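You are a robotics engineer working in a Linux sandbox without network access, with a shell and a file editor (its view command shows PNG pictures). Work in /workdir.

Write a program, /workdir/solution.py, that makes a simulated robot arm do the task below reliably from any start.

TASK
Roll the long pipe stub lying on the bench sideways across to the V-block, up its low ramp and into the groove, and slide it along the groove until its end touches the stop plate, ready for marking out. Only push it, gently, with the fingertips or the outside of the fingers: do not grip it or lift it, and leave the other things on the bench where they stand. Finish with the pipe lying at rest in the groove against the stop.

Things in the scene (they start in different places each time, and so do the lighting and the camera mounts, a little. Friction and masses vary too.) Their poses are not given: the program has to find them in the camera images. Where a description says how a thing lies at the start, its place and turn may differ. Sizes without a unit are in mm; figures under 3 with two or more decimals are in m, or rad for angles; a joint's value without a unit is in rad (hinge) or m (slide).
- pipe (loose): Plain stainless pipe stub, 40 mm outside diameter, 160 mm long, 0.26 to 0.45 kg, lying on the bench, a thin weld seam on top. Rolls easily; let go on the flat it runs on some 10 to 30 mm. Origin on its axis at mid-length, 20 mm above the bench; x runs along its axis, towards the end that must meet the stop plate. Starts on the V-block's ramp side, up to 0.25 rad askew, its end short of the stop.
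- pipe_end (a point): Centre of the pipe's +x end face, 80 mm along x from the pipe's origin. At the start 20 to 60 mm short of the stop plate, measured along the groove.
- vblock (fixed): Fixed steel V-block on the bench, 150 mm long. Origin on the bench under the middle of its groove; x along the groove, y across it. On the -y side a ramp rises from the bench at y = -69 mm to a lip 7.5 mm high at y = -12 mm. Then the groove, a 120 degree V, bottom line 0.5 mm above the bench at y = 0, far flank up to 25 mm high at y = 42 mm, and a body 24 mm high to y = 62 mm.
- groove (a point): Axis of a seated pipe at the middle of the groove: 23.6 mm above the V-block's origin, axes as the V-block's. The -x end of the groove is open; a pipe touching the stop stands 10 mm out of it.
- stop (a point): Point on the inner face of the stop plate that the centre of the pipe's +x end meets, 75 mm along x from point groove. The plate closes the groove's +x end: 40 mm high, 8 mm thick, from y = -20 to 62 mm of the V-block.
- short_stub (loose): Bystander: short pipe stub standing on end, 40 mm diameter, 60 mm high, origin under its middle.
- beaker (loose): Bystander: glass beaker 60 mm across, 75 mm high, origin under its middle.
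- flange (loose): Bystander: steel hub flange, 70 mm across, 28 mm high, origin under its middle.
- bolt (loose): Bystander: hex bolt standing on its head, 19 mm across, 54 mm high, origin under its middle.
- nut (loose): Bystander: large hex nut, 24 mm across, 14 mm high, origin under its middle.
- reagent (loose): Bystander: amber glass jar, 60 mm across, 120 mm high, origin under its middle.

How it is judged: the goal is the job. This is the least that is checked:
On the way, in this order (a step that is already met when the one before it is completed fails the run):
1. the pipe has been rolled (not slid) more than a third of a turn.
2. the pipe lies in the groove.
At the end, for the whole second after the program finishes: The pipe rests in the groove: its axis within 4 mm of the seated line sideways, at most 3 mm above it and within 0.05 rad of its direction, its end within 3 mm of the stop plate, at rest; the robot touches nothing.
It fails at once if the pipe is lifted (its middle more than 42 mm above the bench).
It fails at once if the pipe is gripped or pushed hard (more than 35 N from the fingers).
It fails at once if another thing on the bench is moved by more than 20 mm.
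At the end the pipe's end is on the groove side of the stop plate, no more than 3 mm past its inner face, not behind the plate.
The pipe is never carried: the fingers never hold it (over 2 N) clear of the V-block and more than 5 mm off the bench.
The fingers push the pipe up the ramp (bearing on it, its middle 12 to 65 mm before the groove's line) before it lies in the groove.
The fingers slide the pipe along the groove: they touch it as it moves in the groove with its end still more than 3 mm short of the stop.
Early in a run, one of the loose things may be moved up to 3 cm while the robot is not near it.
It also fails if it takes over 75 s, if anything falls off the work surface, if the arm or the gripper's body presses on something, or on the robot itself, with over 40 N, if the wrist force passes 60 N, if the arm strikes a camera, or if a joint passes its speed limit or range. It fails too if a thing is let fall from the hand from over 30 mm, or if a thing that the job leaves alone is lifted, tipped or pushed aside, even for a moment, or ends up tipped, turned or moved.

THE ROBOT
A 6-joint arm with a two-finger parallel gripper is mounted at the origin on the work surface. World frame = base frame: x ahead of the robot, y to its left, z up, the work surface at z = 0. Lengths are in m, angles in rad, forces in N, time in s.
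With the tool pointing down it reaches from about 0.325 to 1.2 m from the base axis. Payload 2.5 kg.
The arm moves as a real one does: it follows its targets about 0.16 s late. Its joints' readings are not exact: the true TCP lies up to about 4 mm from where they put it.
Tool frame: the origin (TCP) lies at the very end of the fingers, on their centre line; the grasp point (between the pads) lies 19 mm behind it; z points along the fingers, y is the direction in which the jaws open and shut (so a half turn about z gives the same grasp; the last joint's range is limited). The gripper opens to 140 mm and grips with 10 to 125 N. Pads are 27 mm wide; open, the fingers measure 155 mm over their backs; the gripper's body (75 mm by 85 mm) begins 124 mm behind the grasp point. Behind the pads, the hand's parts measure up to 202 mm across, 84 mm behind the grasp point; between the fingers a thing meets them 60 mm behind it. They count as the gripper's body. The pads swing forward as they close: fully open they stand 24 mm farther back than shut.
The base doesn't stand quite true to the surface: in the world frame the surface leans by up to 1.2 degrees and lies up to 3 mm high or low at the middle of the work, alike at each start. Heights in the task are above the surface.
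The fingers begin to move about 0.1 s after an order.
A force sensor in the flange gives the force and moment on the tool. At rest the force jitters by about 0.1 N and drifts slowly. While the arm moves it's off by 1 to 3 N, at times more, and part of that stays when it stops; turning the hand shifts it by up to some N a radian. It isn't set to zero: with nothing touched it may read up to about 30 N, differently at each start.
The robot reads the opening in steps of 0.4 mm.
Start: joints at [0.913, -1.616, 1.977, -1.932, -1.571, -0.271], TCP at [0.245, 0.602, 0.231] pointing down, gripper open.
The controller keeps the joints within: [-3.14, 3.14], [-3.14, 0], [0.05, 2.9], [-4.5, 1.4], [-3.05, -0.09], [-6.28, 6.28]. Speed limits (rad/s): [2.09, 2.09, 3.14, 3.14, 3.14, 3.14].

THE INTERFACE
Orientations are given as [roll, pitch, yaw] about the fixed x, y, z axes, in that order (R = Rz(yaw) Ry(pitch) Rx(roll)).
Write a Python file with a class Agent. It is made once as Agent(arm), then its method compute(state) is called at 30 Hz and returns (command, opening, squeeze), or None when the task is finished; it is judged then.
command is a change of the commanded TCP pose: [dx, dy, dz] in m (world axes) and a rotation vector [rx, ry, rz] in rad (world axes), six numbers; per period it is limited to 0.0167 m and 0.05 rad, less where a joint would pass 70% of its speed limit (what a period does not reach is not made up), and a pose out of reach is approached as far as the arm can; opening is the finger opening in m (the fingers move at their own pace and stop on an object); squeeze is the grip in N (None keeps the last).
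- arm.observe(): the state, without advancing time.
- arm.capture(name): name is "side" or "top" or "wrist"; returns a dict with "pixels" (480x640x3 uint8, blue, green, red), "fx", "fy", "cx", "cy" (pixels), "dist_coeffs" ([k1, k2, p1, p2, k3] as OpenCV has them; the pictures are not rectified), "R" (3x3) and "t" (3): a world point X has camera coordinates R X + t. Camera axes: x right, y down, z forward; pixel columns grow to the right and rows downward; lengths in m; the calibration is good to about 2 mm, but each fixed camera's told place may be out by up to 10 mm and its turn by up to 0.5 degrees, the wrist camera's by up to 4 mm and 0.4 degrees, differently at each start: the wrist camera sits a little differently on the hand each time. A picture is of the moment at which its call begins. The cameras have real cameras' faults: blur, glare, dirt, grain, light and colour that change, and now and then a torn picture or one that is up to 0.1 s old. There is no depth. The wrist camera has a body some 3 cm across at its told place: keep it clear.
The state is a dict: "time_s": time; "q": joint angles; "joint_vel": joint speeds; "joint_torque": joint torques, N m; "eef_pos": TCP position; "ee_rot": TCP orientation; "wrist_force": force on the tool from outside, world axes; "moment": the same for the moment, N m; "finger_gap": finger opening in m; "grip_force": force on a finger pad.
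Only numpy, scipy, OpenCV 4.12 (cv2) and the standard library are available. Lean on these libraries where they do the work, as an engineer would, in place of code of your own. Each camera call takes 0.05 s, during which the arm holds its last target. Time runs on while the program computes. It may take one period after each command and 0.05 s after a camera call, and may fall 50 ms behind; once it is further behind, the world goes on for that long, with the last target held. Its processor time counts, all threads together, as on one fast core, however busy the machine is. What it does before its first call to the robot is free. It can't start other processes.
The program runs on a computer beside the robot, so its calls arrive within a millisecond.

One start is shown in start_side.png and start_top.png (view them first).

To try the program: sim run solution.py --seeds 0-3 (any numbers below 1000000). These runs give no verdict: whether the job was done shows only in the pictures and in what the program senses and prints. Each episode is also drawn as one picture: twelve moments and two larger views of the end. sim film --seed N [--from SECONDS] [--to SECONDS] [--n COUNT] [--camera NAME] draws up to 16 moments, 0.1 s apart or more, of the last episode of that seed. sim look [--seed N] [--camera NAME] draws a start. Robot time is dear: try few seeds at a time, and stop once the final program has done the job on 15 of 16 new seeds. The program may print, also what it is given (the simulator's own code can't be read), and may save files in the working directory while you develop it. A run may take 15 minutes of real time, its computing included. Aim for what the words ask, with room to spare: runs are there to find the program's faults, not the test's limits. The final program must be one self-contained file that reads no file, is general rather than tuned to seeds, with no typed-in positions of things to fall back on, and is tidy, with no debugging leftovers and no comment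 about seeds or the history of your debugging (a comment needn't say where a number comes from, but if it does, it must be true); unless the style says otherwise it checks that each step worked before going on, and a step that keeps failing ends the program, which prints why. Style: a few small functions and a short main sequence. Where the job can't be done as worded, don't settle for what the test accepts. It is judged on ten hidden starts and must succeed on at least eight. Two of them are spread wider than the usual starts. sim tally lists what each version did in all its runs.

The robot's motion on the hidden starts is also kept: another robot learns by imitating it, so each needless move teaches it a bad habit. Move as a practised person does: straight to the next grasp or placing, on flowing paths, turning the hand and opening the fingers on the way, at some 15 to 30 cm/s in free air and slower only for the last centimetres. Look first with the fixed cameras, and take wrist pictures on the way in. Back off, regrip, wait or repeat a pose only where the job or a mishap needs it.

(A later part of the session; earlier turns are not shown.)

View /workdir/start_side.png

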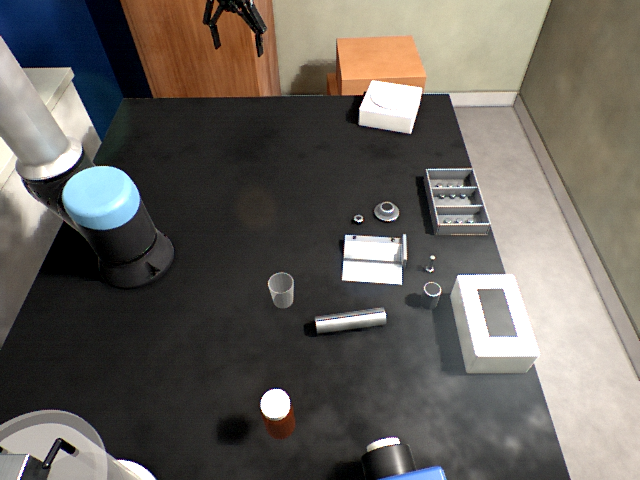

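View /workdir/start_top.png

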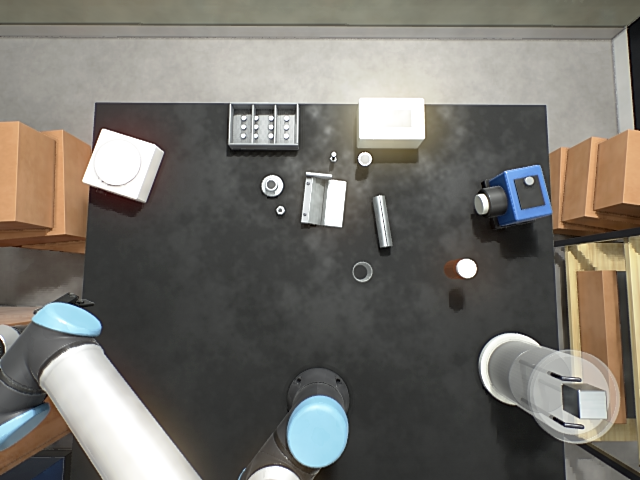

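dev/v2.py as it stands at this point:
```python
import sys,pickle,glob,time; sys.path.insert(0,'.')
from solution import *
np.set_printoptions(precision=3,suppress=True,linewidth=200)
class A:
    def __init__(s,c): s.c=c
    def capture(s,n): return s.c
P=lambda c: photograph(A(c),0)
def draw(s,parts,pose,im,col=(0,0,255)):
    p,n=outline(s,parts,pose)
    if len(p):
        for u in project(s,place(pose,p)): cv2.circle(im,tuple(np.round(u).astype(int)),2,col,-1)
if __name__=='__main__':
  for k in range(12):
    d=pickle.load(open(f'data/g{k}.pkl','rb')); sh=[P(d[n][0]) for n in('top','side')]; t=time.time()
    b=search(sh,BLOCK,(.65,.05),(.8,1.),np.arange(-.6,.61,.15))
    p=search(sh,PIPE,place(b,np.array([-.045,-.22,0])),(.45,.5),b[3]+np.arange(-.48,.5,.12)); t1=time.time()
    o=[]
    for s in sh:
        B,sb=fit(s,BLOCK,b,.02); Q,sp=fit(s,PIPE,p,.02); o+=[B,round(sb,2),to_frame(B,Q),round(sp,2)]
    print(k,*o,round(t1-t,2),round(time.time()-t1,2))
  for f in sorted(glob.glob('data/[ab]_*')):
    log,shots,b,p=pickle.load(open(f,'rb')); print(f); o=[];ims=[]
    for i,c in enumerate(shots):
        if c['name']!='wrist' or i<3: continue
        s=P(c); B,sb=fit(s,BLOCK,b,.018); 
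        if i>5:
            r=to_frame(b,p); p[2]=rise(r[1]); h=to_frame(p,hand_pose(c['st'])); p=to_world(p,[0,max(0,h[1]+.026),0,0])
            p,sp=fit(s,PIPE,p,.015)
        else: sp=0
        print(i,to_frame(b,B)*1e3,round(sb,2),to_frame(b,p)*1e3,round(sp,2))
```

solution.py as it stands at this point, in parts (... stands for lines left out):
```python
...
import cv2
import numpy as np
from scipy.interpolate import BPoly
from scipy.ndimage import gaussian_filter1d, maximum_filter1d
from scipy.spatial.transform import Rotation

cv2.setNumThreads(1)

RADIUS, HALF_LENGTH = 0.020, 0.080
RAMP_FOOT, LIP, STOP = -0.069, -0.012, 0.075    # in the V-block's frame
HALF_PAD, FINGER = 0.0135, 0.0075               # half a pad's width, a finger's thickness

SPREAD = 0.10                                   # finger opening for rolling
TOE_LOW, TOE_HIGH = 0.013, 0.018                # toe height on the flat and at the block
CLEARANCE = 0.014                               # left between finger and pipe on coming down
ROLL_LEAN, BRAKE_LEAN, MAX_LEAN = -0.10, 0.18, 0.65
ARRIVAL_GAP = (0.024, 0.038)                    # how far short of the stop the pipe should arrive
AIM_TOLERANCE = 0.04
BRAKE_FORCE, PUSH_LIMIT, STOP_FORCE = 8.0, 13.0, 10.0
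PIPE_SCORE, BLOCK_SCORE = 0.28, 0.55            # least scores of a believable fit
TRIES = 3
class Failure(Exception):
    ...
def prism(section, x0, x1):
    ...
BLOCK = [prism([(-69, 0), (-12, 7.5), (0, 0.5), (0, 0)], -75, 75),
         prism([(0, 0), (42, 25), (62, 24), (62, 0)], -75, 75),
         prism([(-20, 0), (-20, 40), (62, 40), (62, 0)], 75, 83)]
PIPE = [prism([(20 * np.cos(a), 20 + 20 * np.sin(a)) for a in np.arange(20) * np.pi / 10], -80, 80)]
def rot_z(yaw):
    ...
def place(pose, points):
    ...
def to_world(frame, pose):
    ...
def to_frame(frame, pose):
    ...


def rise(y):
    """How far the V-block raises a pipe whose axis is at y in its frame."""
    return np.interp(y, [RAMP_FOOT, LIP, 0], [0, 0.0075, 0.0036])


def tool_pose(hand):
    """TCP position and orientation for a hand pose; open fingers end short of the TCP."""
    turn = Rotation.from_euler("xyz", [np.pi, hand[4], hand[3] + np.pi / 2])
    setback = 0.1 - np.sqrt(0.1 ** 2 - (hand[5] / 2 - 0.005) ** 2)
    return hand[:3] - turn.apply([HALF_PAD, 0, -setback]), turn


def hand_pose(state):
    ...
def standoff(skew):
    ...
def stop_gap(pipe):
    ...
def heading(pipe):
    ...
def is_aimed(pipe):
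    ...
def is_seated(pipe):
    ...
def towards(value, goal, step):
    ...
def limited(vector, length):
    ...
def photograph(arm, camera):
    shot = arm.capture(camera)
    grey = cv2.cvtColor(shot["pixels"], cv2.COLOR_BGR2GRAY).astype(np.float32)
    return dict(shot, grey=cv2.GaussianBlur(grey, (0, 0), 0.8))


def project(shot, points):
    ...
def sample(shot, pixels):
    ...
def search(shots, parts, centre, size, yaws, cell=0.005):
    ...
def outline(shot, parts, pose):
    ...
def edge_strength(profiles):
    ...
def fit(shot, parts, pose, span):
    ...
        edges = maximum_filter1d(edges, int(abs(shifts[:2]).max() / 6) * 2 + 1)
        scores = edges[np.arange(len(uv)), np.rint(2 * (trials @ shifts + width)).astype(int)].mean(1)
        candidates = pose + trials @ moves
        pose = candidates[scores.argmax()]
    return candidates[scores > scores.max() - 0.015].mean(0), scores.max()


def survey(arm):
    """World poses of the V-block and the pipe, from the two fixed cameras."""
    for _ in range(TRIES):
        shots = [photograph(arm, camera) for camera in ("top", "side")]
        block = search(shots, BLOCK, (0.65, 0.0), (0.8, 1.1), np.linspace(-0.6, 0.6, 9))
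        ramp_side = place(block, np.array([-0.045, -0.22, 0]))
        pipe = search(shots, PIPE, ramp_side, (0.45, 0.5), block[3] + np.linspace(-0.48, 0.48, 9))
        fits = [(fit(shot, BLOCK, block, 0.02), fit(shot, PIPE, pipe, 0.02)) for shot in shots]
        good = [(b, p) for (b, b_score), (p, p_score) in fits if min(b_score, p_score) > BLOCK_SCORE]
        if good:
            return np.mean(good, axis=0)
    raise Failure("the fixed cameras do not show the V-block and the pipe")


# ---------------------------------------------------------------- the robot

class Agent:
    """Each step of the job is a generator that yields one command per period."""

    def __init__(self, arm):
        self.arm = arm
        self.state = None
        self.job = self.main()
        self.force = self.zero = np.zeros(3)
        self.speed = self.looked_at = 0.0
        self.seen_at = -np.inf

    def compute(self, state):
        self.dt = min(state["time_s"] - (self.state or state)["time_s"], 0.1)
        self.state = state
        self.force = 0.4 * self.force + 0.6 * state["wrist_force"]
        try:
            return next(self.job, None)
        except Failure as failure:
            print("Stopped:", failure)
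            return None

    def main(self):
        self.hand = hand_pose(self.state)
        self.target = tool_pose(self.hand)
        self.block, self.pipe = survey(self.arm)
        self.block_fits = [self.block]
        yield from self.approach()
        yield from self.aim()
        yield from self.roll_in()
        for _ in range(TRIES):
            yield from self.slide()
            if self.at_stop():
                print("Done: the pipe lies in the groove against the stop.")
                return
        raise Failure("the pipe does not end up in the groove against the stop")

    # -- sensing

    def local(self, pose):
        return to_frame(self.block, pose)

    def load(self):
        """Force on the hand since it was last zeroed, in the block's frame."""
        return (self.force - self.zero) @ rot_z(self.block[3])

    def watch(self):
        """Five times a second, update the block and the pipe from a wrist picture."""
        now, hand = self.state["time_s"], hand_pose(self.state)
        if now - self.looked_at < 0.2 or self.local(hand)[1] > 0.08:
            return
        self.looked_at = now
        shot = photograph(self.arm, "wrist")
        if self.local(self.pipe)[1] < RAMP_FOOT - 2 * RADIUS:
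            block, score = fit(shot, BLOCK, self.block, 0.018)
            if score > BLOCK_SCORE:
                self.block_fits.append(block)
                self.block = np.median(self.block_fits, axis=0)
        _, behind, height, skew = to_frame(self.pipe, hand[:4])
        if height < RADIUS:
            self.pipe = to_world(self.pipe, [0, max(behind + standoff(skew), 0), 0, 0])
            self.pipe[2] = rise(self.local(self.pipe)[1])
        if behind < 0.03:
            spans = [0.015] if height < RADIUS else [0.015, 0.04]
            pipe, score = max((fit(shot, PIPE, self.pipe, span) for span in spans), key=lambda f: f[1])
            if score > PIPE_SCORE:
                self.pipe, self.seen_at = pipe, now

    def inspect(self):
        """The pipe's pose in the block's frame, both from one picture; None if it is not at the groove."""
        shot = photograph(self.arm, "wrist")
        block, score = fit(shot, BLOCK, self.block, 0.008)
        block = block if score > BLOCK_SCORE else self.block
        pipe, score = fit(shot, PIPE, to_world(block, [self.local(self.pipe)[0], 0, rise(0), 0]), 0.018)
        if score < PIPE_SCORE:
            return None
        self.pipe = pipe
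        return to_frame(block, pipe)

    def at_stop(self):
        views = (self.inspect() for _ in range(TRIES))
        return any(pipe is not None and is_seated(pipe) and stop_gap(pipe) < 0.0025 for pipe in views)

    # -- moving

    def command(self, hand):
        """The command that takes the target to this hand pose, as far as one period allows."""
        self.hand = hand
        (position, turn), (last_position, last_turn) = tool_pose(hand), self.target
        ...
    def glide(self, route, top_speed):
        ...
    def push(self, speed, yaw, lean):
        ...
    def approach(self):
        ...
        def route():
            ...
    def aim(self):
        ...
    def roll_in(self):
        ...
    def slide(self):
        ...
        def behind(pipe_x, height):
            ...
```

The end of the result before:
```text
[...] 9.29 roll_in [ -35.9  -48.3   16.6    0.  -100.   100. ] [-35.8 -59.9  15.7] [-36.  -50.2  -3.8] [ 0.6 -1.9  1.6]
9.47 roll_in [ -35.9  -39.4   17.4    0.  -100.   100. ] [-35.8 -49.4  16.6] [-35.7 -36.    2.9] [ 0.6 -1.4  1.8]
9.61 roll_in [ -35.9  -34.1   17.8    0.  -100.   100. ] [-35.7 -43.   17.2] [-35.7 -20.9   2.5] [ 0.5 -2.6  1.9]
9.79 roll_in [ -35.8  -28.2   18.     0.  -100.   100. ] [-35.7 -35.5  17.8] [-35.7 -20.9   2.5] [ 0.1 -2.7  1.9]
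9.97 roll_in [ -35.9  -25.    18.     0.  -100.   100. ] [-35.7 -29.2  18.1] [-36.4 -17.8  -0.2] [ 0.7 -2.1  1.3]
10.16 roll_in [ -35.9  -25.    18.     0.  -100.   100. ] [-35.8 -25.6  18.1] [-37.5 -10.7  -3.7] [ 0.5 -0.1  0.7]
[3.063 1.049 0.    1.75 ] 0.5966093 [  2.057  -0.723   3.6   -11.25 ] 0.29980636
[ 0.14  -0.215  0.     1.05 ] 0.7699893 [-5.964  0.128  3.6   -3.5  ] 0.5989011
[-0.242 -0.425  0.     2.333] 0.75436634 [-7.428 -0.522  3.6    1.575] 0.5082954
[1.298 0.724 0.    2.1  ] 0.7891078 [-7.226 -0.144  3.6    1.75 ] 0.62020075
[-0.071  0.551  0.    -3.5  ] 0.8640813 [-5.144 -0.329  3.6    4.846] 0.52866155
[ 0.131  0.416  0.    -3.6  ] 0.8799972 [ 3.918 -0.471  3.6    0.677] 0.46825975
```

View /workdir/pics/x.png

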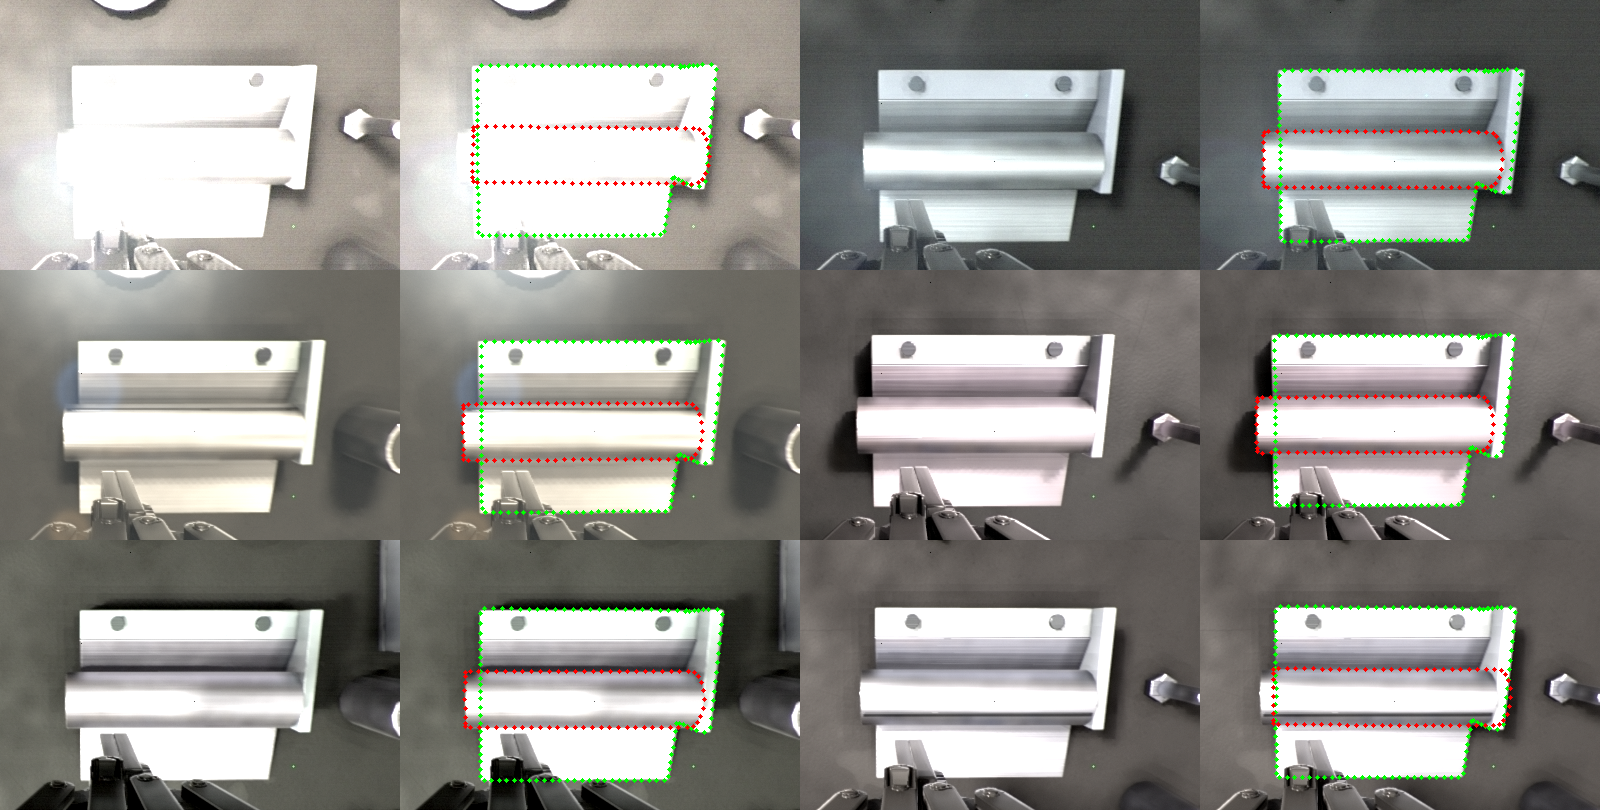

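```bash
cd /workdir; cat > dev/s.py <<'E'
import sys; sys.path.insert(0,'dev')
from v2 import *
log,shots,bf=pickle.load(open(sys.argv[1],'rb')); t0,t1,k=map(float,sys.argv[2:5]); ims=[]
for i,c in [(i,c) for i,c in enumerate(shots) if c['name']=='wrist' and t0<=c['st']['time_s']<=t1][::int(k)]:
    l=next((l for l in log if l['n']>i),log[-1]); s=P(c); im=s['pixels'].copy(); draw(s,PIPE,l['pipe'],im); draw(s,BLOCK,l['block'],im,(0,255,0))
    cv2.putText(im,'%.1f %s'%(l['t'],l['ph']),(5,30),0,1,(0,255,255),2); ims.append(cv2.resize(im[:360],(480,270),interpolation=cv2.INTER_AREA))
while len(ims)%4: ims.append(ims[0]*0)
cv2.imwrite(sys.argv[5] if len(sys.argv)>5 else 'pics/x.png',np.vstack([np.hstack(ims[i:i+4]) for i in range(0,len(ims),4)]))
E
python3 dev/s.py data/r_521_181.pkl 4.5 10.3 1;python3 dev/s.py data/r_600_173.pkl 2 8.3 1 pics/y.png
```

View /workdir/pics/x.png

View /workdir/pics/y.png

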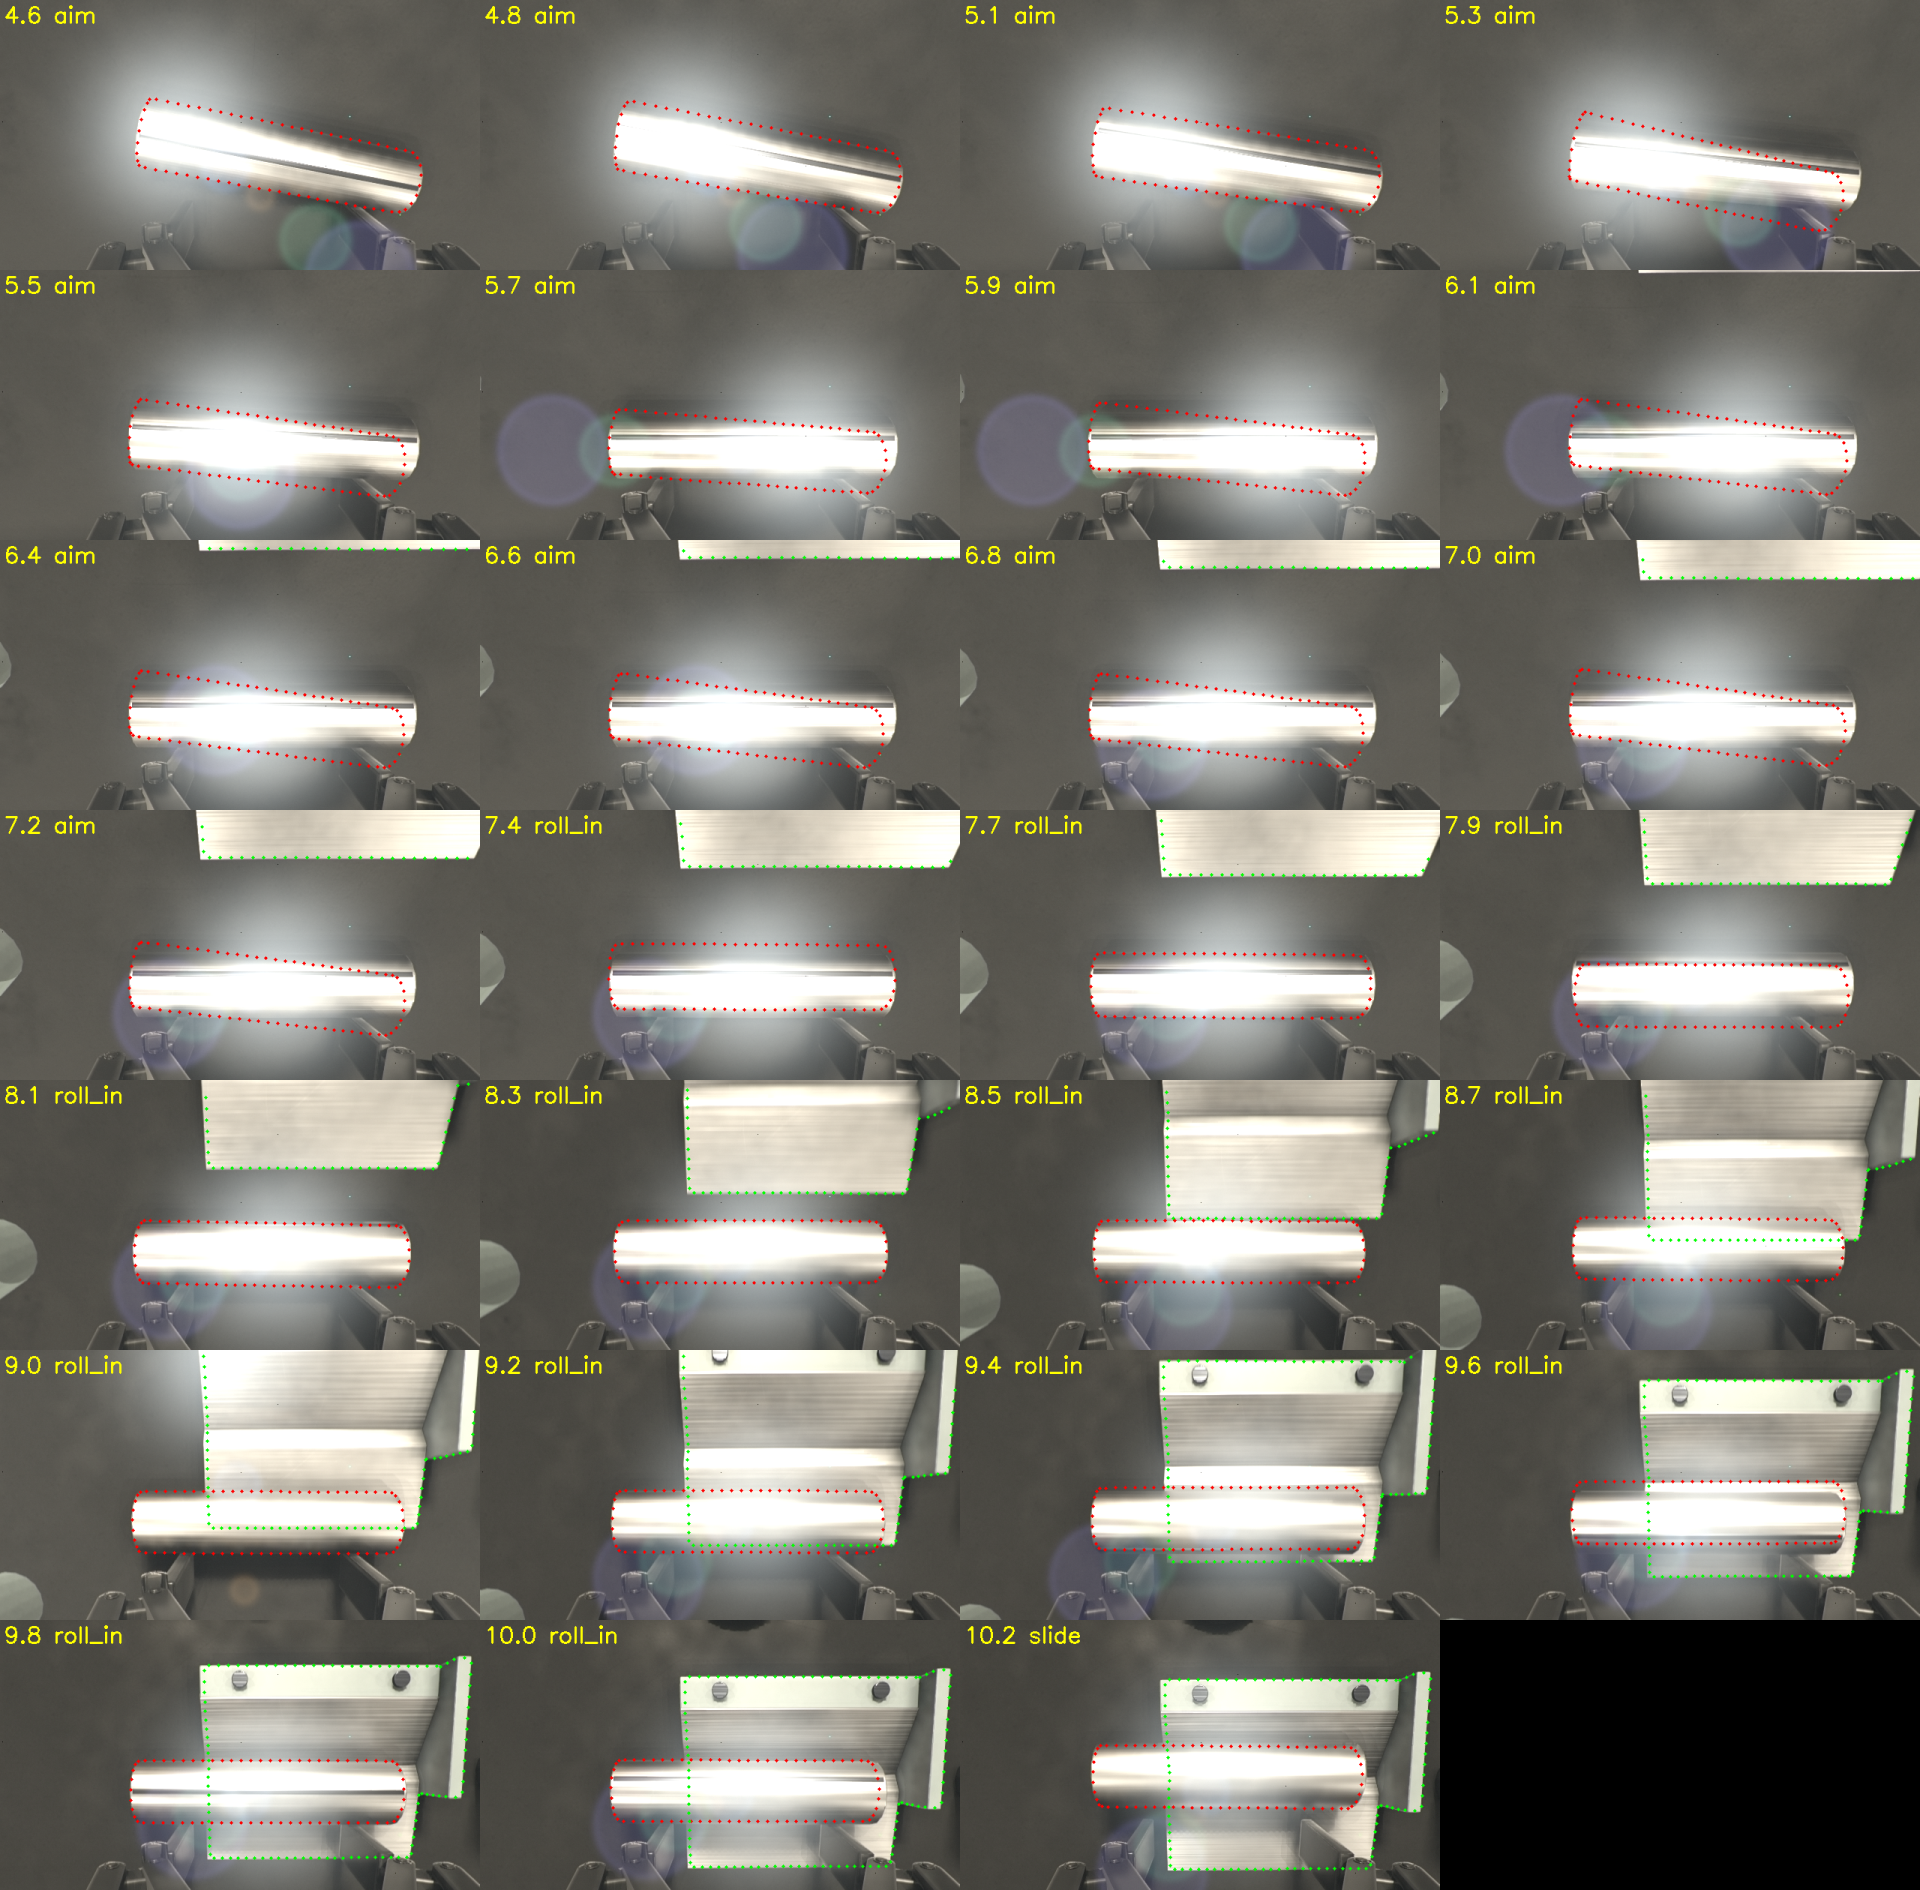

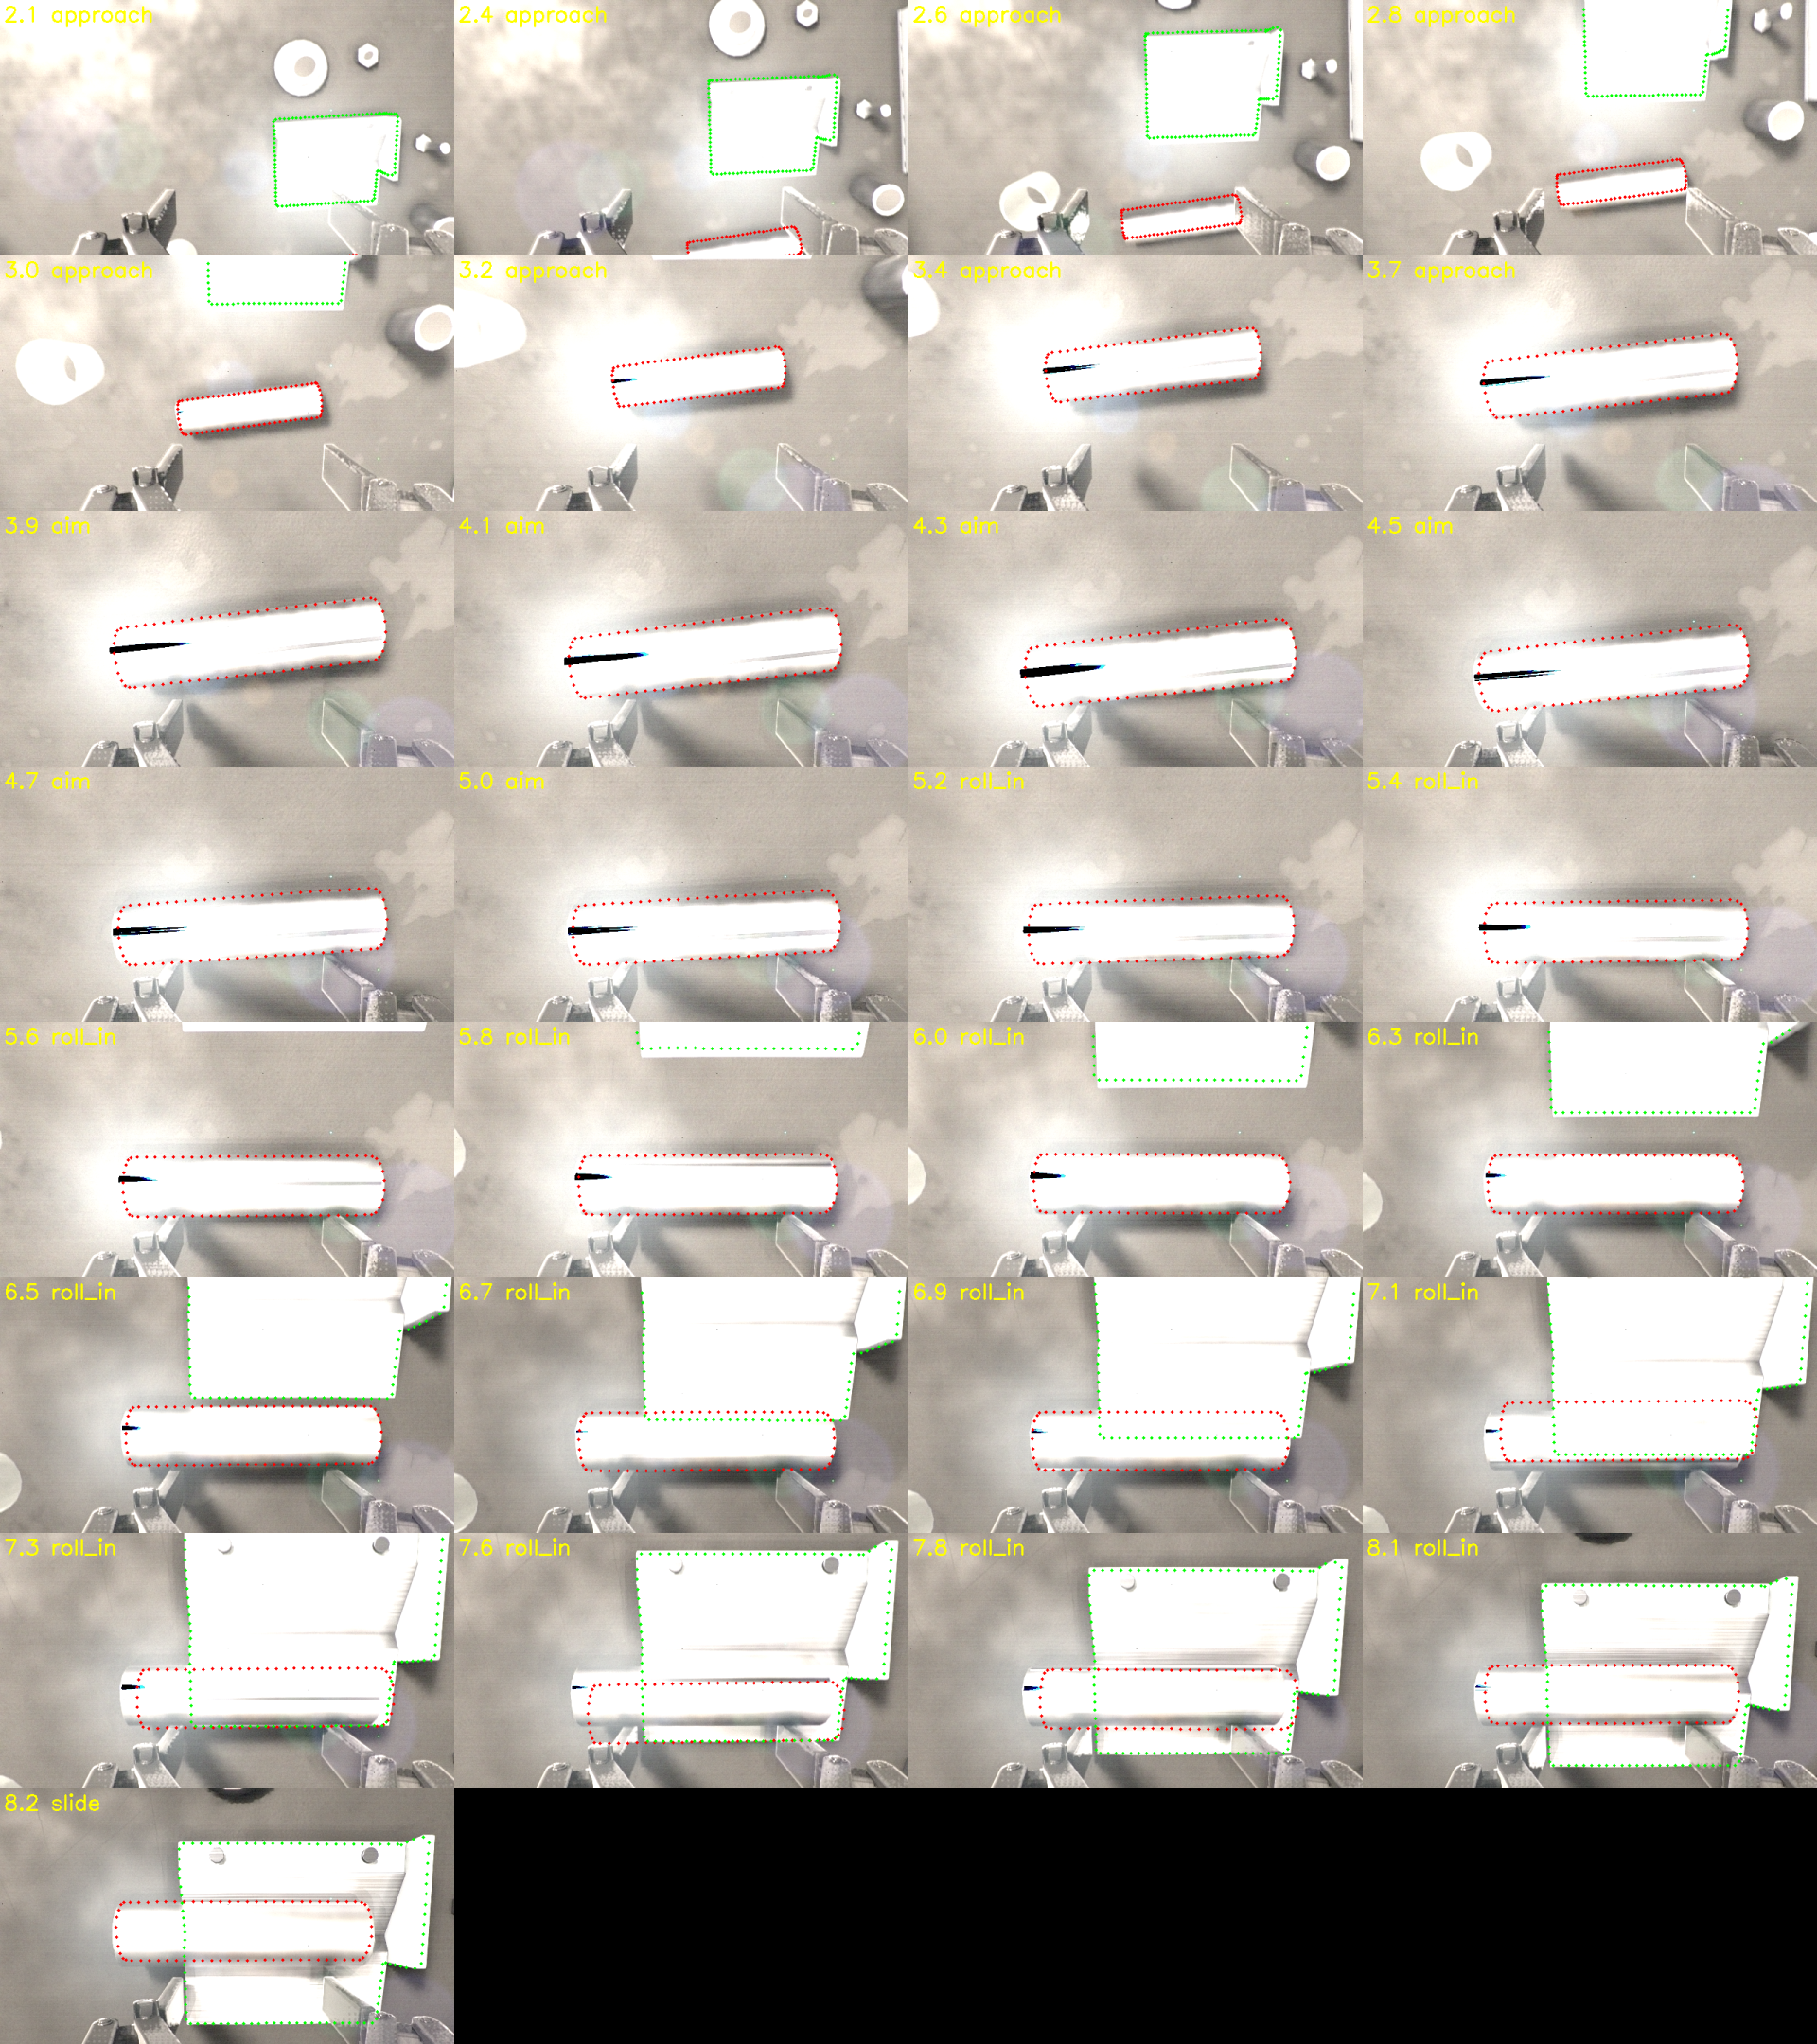

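```bash
cd /workdir; python3 - <<'E'
s=open('solution.py').read()
s=s.replace('''    grey = cv2.cvtColor(shot["pixels"], cv2.COLOR_BGR2GRAY).astype(np.float32)
    return dict(shot, grey=cv2.GaussianBlur(grey, (0, 0), 0.8))''','''    grey = cv2.GaussianBlur(cv2.cvtColor(shot["pixels"], cv2.COLOR_BGR2GRAY).astype(np.float32), (0, 0), 0.8)
    haze = float(np.percentile(grey[::8, ::8], 2))
    return dict(shot, grey=np.maximum(grey - haze, 0))''')
a=s.index("def fit("); b=s.index("def survey")
s=s[:a]+'''def fit(shot, parts, pose, passes):
    """The nearby pose whose silhouette lies best on edges, and its score (at most 1).

    Each pass tries a grid of poses; it gives the grid's reach in three of x, y, z and yaw.
    """
    points, normals = outline(shot, parts, pose)
    if len(points) < 45:
        return pose, 0.0
    trials = np.mgrid[-1:1:13j, -1:1:13j, -1:1:13j].reshape(3, -1).T
    for reach in passes:
        moves = np.diag(reach)[np.nonzero(reach)]
        uv = project(shot, place(pose, points))
        shifts = np.array([((project(shot, place(pose + m, points)) - uv) * normals).sum(1) for m in moves])
        width = int(abs(shifts).sum(0).max()) + 12
        steps = np.arange(-2 * width, 2 * width + 1) / 2
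        edges = edge_strength(sample(shot, uv[:, None] + steps[:, None] * normals[:, None]))
        edges = maximum_filter1d(edges, int(abs(shifts[:2]).max() / 6) * 2 + 1)
        scores = edges[np.arange(len(uv)), np.rint(2 * (trials @ shifts + width)).astype(int)].mean(1)
        candidates = pose + trials @ moves
        pose = candidates[scores.argmax()]
    return candidates[scores > scores.max() - 0.015].mean(0), scores.max()


def best(*fits):
    return max(fits, key=lambda pose_and_score: pose_and_score[1])


'''+s[b:]
s=s.replace('''TRIES = 3
''','''TRIES = 3

WIDE, NEAR, FINE = [0.04, 0.04, 0, 0.2], [0.016, 0.016, 0, 0.12], [0.004, 0.004, 0, 0.03]
HEIGHT = [0.006, 0.006, 0.008, 0]               # these four are passes for fit()
''')
s=s.replace("(fit(shot, BLOCK, block, 0.02), fit(shot, PIPE, pipe, 0.02))","(fit(shot, BLOCK, block, [NEAR, FINE]), fit(shot, PIPE, pipe, [NEAR, FINE]))")
a=s.index("    def watch("); b=s.index("    # -- moving")
s=s[:a]+'''    def watch(self):
        """Update the block and the pipe from a wrist picture, five times a second until they meet."""
        now, hand, pipe = self.state["time_s"], self.local(hand_pose(self.state)), self.local(self.pipe)
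        if now - self.looked_at < 0.2 or hand[1] > 0.08 or pipe[1] > RAMP_FOOT - RADIUS:
            return
        self.looked_at = now
        shot = photograph(self.arm, "wrist")
        block, score = fit(shot, BLOCK, self.block, [NEAR, HEIGHT, FINE])
        if score > BLOCK_SCORE:
            self.block_fits.append(block)
            self.block = np.median(self.block_fits, axis=0)
        self.pipe[2] = self.block[2]
        if hand[1] > pipe[1] + 0.03:
            return
        if hand[2] > RADIUS:
            rival = fit(shot, PIPE, self.pipe, [WIDE, NEAR, FINE])
        else:
            squared = to_world(hand[:4], [0, RADIUS, -hand[2], 0])
            rival = fit(shot, PIPE, to_world(self.block, squared), [NEAR, FINE])
        pipe, score = best(fit(shot, PIPE, self.pipe, [NEAR, FINE]), rival)
        if score > PIPE_SCORE:
            self.pipe, self.seen_at = pipe, now

    def carry_estimate(self):
        """Roll the pipe's estimate on as far as the fingers have pushed it."""
        _, behind, _, skew = to_frame(self.pipe, hand_pose(self.state)[:4])
        self.pipe = to_world(self.pipe, [0, max(behind + standoff(skew), 0), 0, 0])

    def inspect(self, passes):
        """The pipe's pose in the block's frame, looked for in the groove; None if it is not seen."""
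        expected = to_world(self.block, [self.local(self.pipe)[0], 0, SEATED_RISE, 0])
        pipe, score = fit(photograph(self.arm, "wrist"), PIPE, expected, passes)
        return self.local(pipe) if score > PIPE_SCORE else None

'''+s[b:]
a=s.index("def rise("); b=s.index("def tool_pose"); s=s[:a]+s[b:]
s=s.replace("HALF_PAD, FINGER =","SEATED_RISE = 0.0036                            # of a pipe in the groove over one on the bench\nHALF_PAD, FINGER =",1)
open('solution.py','w').write(s)
E
cat > dev/rep.py <<'E'
import sys; sys.path.insert(0,'dev')
from v2 import *
np.set_printoptions(precision=0,suppress=True,linewidth=250)
for f in sys.argv[1:]:
    log,shots,bf=pickle.load(open(f,'rb')); print(f)
    a=Agent(A(None)); a.block=bf[0].copy(); a.block_fits=[a.block]; a.pipe=log[0]['pipe'].copy(); out=[]; T=[]
    for i,c in enumerate(shots):
        if c['name']!='wrist': continue
        ph=next((l for l in log if l['n']>i),log[-1])['ph']; a.arm.c=c; a.state=c['st']; h=a.local(hand_pose(a.state))
        if h[2]<.02 and h[5]>.05: a.carry_estimate()
        t=time.time(); a.watch(); T.append(time.time()-t)
        if a.looked_at==a.state['time_s']: out.append(np.r_[(a.local(a.pipe)*1e3)[[0,1,3]],(a.local(a.pipe)[1]-h[1])*1e3])
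        elif h[1]>-.03 and h[5]>.05: print(' seat',*[v*1e3 if k==0 else round(v,2) for k,v in enumerate((lambda r:(a.local(r[0]),r[1]))(fit(P(c),PIPE,to_world(a.block,[a.local(a.pipe)[0],0,.0036,0]),[NEAR,FINE])))])
        elif h[5]<.05: print(' end',*[v*1e3 if k==0 else round(v,2) for k,v in enumerate((lambda r:(a.local(r[0]),r[1]))(fit(P(c),PIPE,to_world(a.block,[-.005,0,.0036,0]),[np.array(FINE)*1.5,FINE])))])
    print(np.array(out).T); print(np.array([a.local(b) for b in a.block_fits]).T*1e3, a.block[2]*1e3, max(T))
E
OMP_NUM_THREADS=1 python3 dev/rep.py data/r_*
```

```text
data/r_521_181.pkl
 seat [-35. -11.   4.  -2.] 0.54
 seat [-34.   1.   4. -12.] 0.49
 end [-5. -2.  4.  0.] 0.65
[[ -38.  -36.  -36.  -36.  -36.  -41.  -41.  -40.  -40.  -40.  -40.  -40.  -39.  -38.  -37.  -36.  -37.  -37.  -37.  -36.  -36.  -36.  -36.  -36.  -36.  -35.  -35.  -34.  -34.  -34.  -35.]
 [-193. -187. -187. -187. -187. -201. -201. -198. -198. -198. -198. -198. -197. -189. -183. -177. -174. -170. -167. -161. -169. -165. -152. -147. -142. -137. -133. -128. -134. -120. -106.]
 [-211. -208. -208. -208. -209. -258. -256. -215. -218. -216. -215. -217. -217. -214. -212. -182. -124.  -63.   -9.  -10.   14.   12.   -8.  -10.  -10.   -9.   -8.   -8.   -2.  -14.   -6.]
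 [-269. -220. -170. -113.  -57.  -20.   23.   52.   53.   48.   44.   38.   33.   34.   34.   33.   31.   28.   25.   25.   14.   15.   24.   24.   24.   23.   23.   22.   12.   18.   17.]]
[[ 4.  0.  0. -1. -1.  1.  0.]
 [12.  0.  0.  1. -1. -2. -0.]
 [-4.  0.  1.  5.  6. -1. -1.]
 [ 5. -5. -3. -3.  0.  2.  1.]] 4.000000000000003 0.08025121688842773
data/r_533_17.pkl
 seat [-42.  -3.   4.   8.] 0.61
 end [ 3.  0.  4. -0.] 0.47
 end [ 2.  0.  4. -1.] 0.46
[[ -45.  -46.  -45.  -45.  -45.  -45.  -43.  -43.  -43.  -43.  -43.  -42.  -43.  -43.  -44.  -45.  -44.  -44.  -43.  -43.  -43.  -43.  -43.  -43.  -43.  -43.  -43.  -43.]
 [-252. -246. -246. -246. -245. -245. -257. -257. -257. -257. -257. -257. -257. -255. -247. -243. -239. -236. -232. -229. -225. -215. -198. -178. -158. -139. -119.  -99.]
 [ 176.  176.  177.  178.  177.  177.  173.  176.  171.  172.  172.  172.  171.  172.  170.  138.   79.   26.   -7.   -9.   -6.  -10.   -6.   -2.   -2.   -7.    1.  -10.]
 [-332. -281. -230. -172. -115.  -58.  -17.   25.   47.   47.   44.   41.   35.   30.   32.   30.   27.   24.   22.   21.   19.   18.   17.   18.   18.   18.   19.   19.]]
[[-2.  1.  1. -0. -1.  0.  0.  1.]
 [13.  0.  0.  1. -0. -2. -0.  0.]
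 [-1. -1. -2.  5.  5.  1.  1. -2.]
 [ 2. -4. -1. -2. -3.  1.  1.  2.]] 0.6666666666666661 0.08082461357116699
data/r_547_-29.pkl
 seat [-46.  -9.   4.  10.] 0.58
 seat [-45.   2.   4.   0.] 0.74
 end [-5.  1.  4.  2.] 0.63
 end [-6.  1.  4.  5.] 0.63
 end [-5.  1.  4.  2.] 0.64
[[ -57.  -57.  -57.  -56.  -56.  -58.  -58.  -58.  -58.  -58.  -58.  -58.  -57.  -55.  -55.  -54.  -54.  -54.  -54.  -53.  -53.  -52.  -51.  -50.  -48.  -47.]
 [-227. -227. -228. -227. -227. -227. -226. -226. -226. -225. -225. -225. -221. -213. -207. -201. -198. -192. -190. -187. -180. -165. -146. -126. -112.  -89.]
 [-160. -158. -158. -158. -158. -165. -169. -170. -170. -171. -170. -172. -169. -172. -166. -125.  -68.  -59.  -56.  -51.  -56.  -56.  -54.  -56.  -53.  -57.]
 [-299. -246. -188. -129.  -71.  -17.   27.   46.   44.   41.   37.   32.   30.   31.   31.   30.   27.   27.   25.   22.   21.   20.   19.   19.   15.   20.]]
[[ 1.  1.  1. -0. -1. -1.  0. -0.]
 [-1. -0.  0.  0. -1. -1.  1.  1.]
 [-3. -1. -1.  1.  6.  2. -1.  1.]
 [ 5. -1.  0. -0. -5.  5.  3. -4.]] 2.6666666666666634 0.07338738441467285
data/r_583_111.pkl
 seat [-37.  -0.   4.  -4.] 0.59
 end [ 1. -2.  4.  1.] 0.57
 end [ 2. -2.  4. -4.] 0.57
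 end [ 1. -1.  4. -5.] 0.47
[[ -37.  -37.  -37.  -37.  -37.  -37.  -38.  -38.  -39.  -38.  -38.  -37.  -40.  -37.  -38.  -40.  -39.  -40.  -37.  -38.  -39.  -38.  -38.]
 [-175. -172. -172. -172. -172. -181. -180. -180. -179. -179. -178. -176. -172. -169. -168. -165. -163. -159. -154. -148. -132. -114.  -94.]
 [ 221.  224.  223.  224.  223.  242.  214.  211.  210.  209.  209.  208.  168.  140.  117.   82.   44.    2.    3.    3.    4.    3.   -1.]
 [-247. -197. -142.  -85.  -30.   11.   47.   52.   48.   44.   38.   35.   33.   33.   31.   29.   27.   25.   24.   23.   21.   19.   21.]]
[[-3.  1.  0. -1. -0.  0. -0.  0.]
 [ 7.  0.  1.  1. -0. -2. -1. -0.]
 [-5.  0.  3.  7.  4. -1. -0. -1.]
 [ 7. -2. -1.  1. -1.  2.  1. -1.]] 5.3333333333333295 0.06795454025268555
data/r_593_84.pkl
 seat [-45.   0.   4.   5.] 0.69
 end [ 1. -0.  4.  5.] 0.54
 end [ 1. -1.  4.  3.] 0.59
 end [-1.  1.  4.  3.] 0.53
 end [ 0. -0.  4.  5.] 0.54
 end [ 1. -1.  4.  3.] 0.59
 end [-1.  0.  4.  4.] 0.55
 end [ 0. -0.  4.  4.] 0.54
 end [ 1. -1.  4.  3.] 0.58
 end [-1.  0.  4.  4.] 0.53
[[ -61.  -63.  -63.  -63.  -63.  -63.  -58.  -57.  -58.  -58.  -57.  -57.  -55.  -57.  -55.  -56.  -56.  -56.  -54.  -53.  -52.  -51.  -50.  -48.]
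 [-232. -232. -231. -231. -231. -231. -232. -232. -232. -232. -232. -231. -229. -224. -221. -219. -217. -205. -187. -166. -148. -128. -109.  -90.]
 [-234. -233. -234. -233. -234. -234. -227. -224. -224. -222. -222. -222. -189. -135.  -90.  -61.  -64.  -62.  -82.  -64.  -61.  -67.  -61.  -61.]
 [-306. -257. -202. -146.  -89.  -34.   13.   44.   49.   45.   41.   35.   32.   30.   28.   27.   25.   24.   22.   24.   23.   23.   23.   23.]]
[[-7.  2.  0. -1. -0.  0. -0.  0.]
 [ 2. -1.  0. -0. -0. -2. -0.  1.]
 [-2. -4. -0.  4.  1.  1.  0. -1.]
 [ 2. -2. -4.  3. -4.  2.  4. -7.]] 2.3333333333333313 0.06733274459838867
data/r_595_84.pkl
 seat [-43.  -9.   4.   5.] 0.6
 seat [-44.   1.   4.   8.] 0.73
 end [-5.  0.  4. -1.] 0.62
[[ -51.  -52.  -51.  -51.  -51.  -50.  -50.  -50.  -50.  -50.  -48.  -50.  -51.  -49.  -48.  -46.  -47.  -46.  -45.]
 [-223. -220. -220. -220. -219. -228. -229. -229. -229. -229. -229. -229. -214. -192. -172. -153. -133. -114.  -94.]
 [ -42.  -41.  -42.  -42.  -42.  -41.  -46.  -44.  -44.  -42.  -42.  -44.   27.  -33.  -34.  -32.  -38.  -34.  -33.]
 [-303. -251. -196. -138.  -80.  -36.   10.   36.   38.   35.   31.   19.   15.   18.   18.   18.   18.   18.   19.]]
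[[-3.  0. -0. -1. -1.  0.  0.  0.]
 [ 8.  1.  1.  0. -1. -1. -0. -0.]
 [-4.  1.  2.  4.  4. -3. -1. -2.]
 [ 2. -0. -1.  0. -0.  3.  1. -0.]] 4.333333333333329 0.07628774642944336
data/r_600_173.pkl
 seat [-31.  -0.   4.  55.] 0.42
 end [-3. -1.  4.  4.] 0.46
 end [-2. -2.  4.  5.] 0.47
 end [ 3. -1.  4.  2.] 0.33
 end [-2. -1.  4.  5.] 0.46
 end [-2. -2.  4.  4.] 0.47
 end [ 3. -1.  4. -2.] 0.34
[[ -32.  -32.  -32.  -32.  -32.  -32.  -33.  -33.  -34.  -34.  -34.  -34.  -35.  -35.  -35.  -35.  -34.  -34.  -34.  -34.  -34.  -33.]
 [-177. -176. -175. -175. -175. -182. -181. -181. -181. -180. -180. -179. -175. -170. -169. -168. -166. -163. -155. -139. -119.  -99.]
 [ 117.  119.  117.  114.  114.  124.  120.  120.  118.  120.  117.  120.  115.   80.   55.   35.    7.    2.    4.    4.   13.   10.]
 [-253. -207. -156. -102.  -49.   -6.   32.   47.   45.   42.   37.   32.   30.   29.   28.   26.   24.   22.   19.   17.   17.   19.]]
[[-1. -0. -1.  0. -1.  1.  2.]
 [ 4.  0.  0.  0. -1. -3. -3.]
 [-8.  0.  3.  1.  5. -3. -5.]
 [ 0. -7. -5. -1.  2.  6.  6.]] 8.0 0.06199908256530762
data/r_629_55.pkl
 seat [-38.  -5.   4.  17.] 0.57
 seat [-38.  -1.   4.   9.] 0.7
 end [-5. -0.  4.  6.] 0.56
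[[ -45.  -50.  -49.  -49.  -49.  -49.  -40.  -40.  -40.  -40.  -40.  -39.  -39.  -38.  -38.  -38.  -37.  -38.  -38.  -38.  -38.  -38.  -38.  -37.  -37.  -38.  -38.]
 [-233. -233. -233. -233. -233. -233. -234. -233. -233. -233. -233. -233. -231. -223. -217. -213. -209. -206. -201. -201. -196. -185. -168. -148. -128. -109.  -90.]
 [-154. -154. -153. -153. -154. -154. -156. -156. -157. -157. -158. -158. -161. -158. -154. -100.  -42.   -0.    2.    2.    4.    6.    6.    1.    7.   12.    6.]
 [-310. -262. -208. -153.  -98.  -43.    5.   39.   48.   45.   42.   36.   32.   33.   34.   31.   28.   26.   25.   23.   22.   22.   20.   20.   21.   21.   22.]]
[[-9.  2.  1. -0.  0. -0.  0.  0.]
 [-0. -0.  0. -0. -1. -2. -0.  5.]
 [ 0.  0.  0.  4.  3.  0.  0.  1.]
 [ 2. -2.  0. -1. -0.  1.  4. -8.]] 0.0 0.07302713394165039
```

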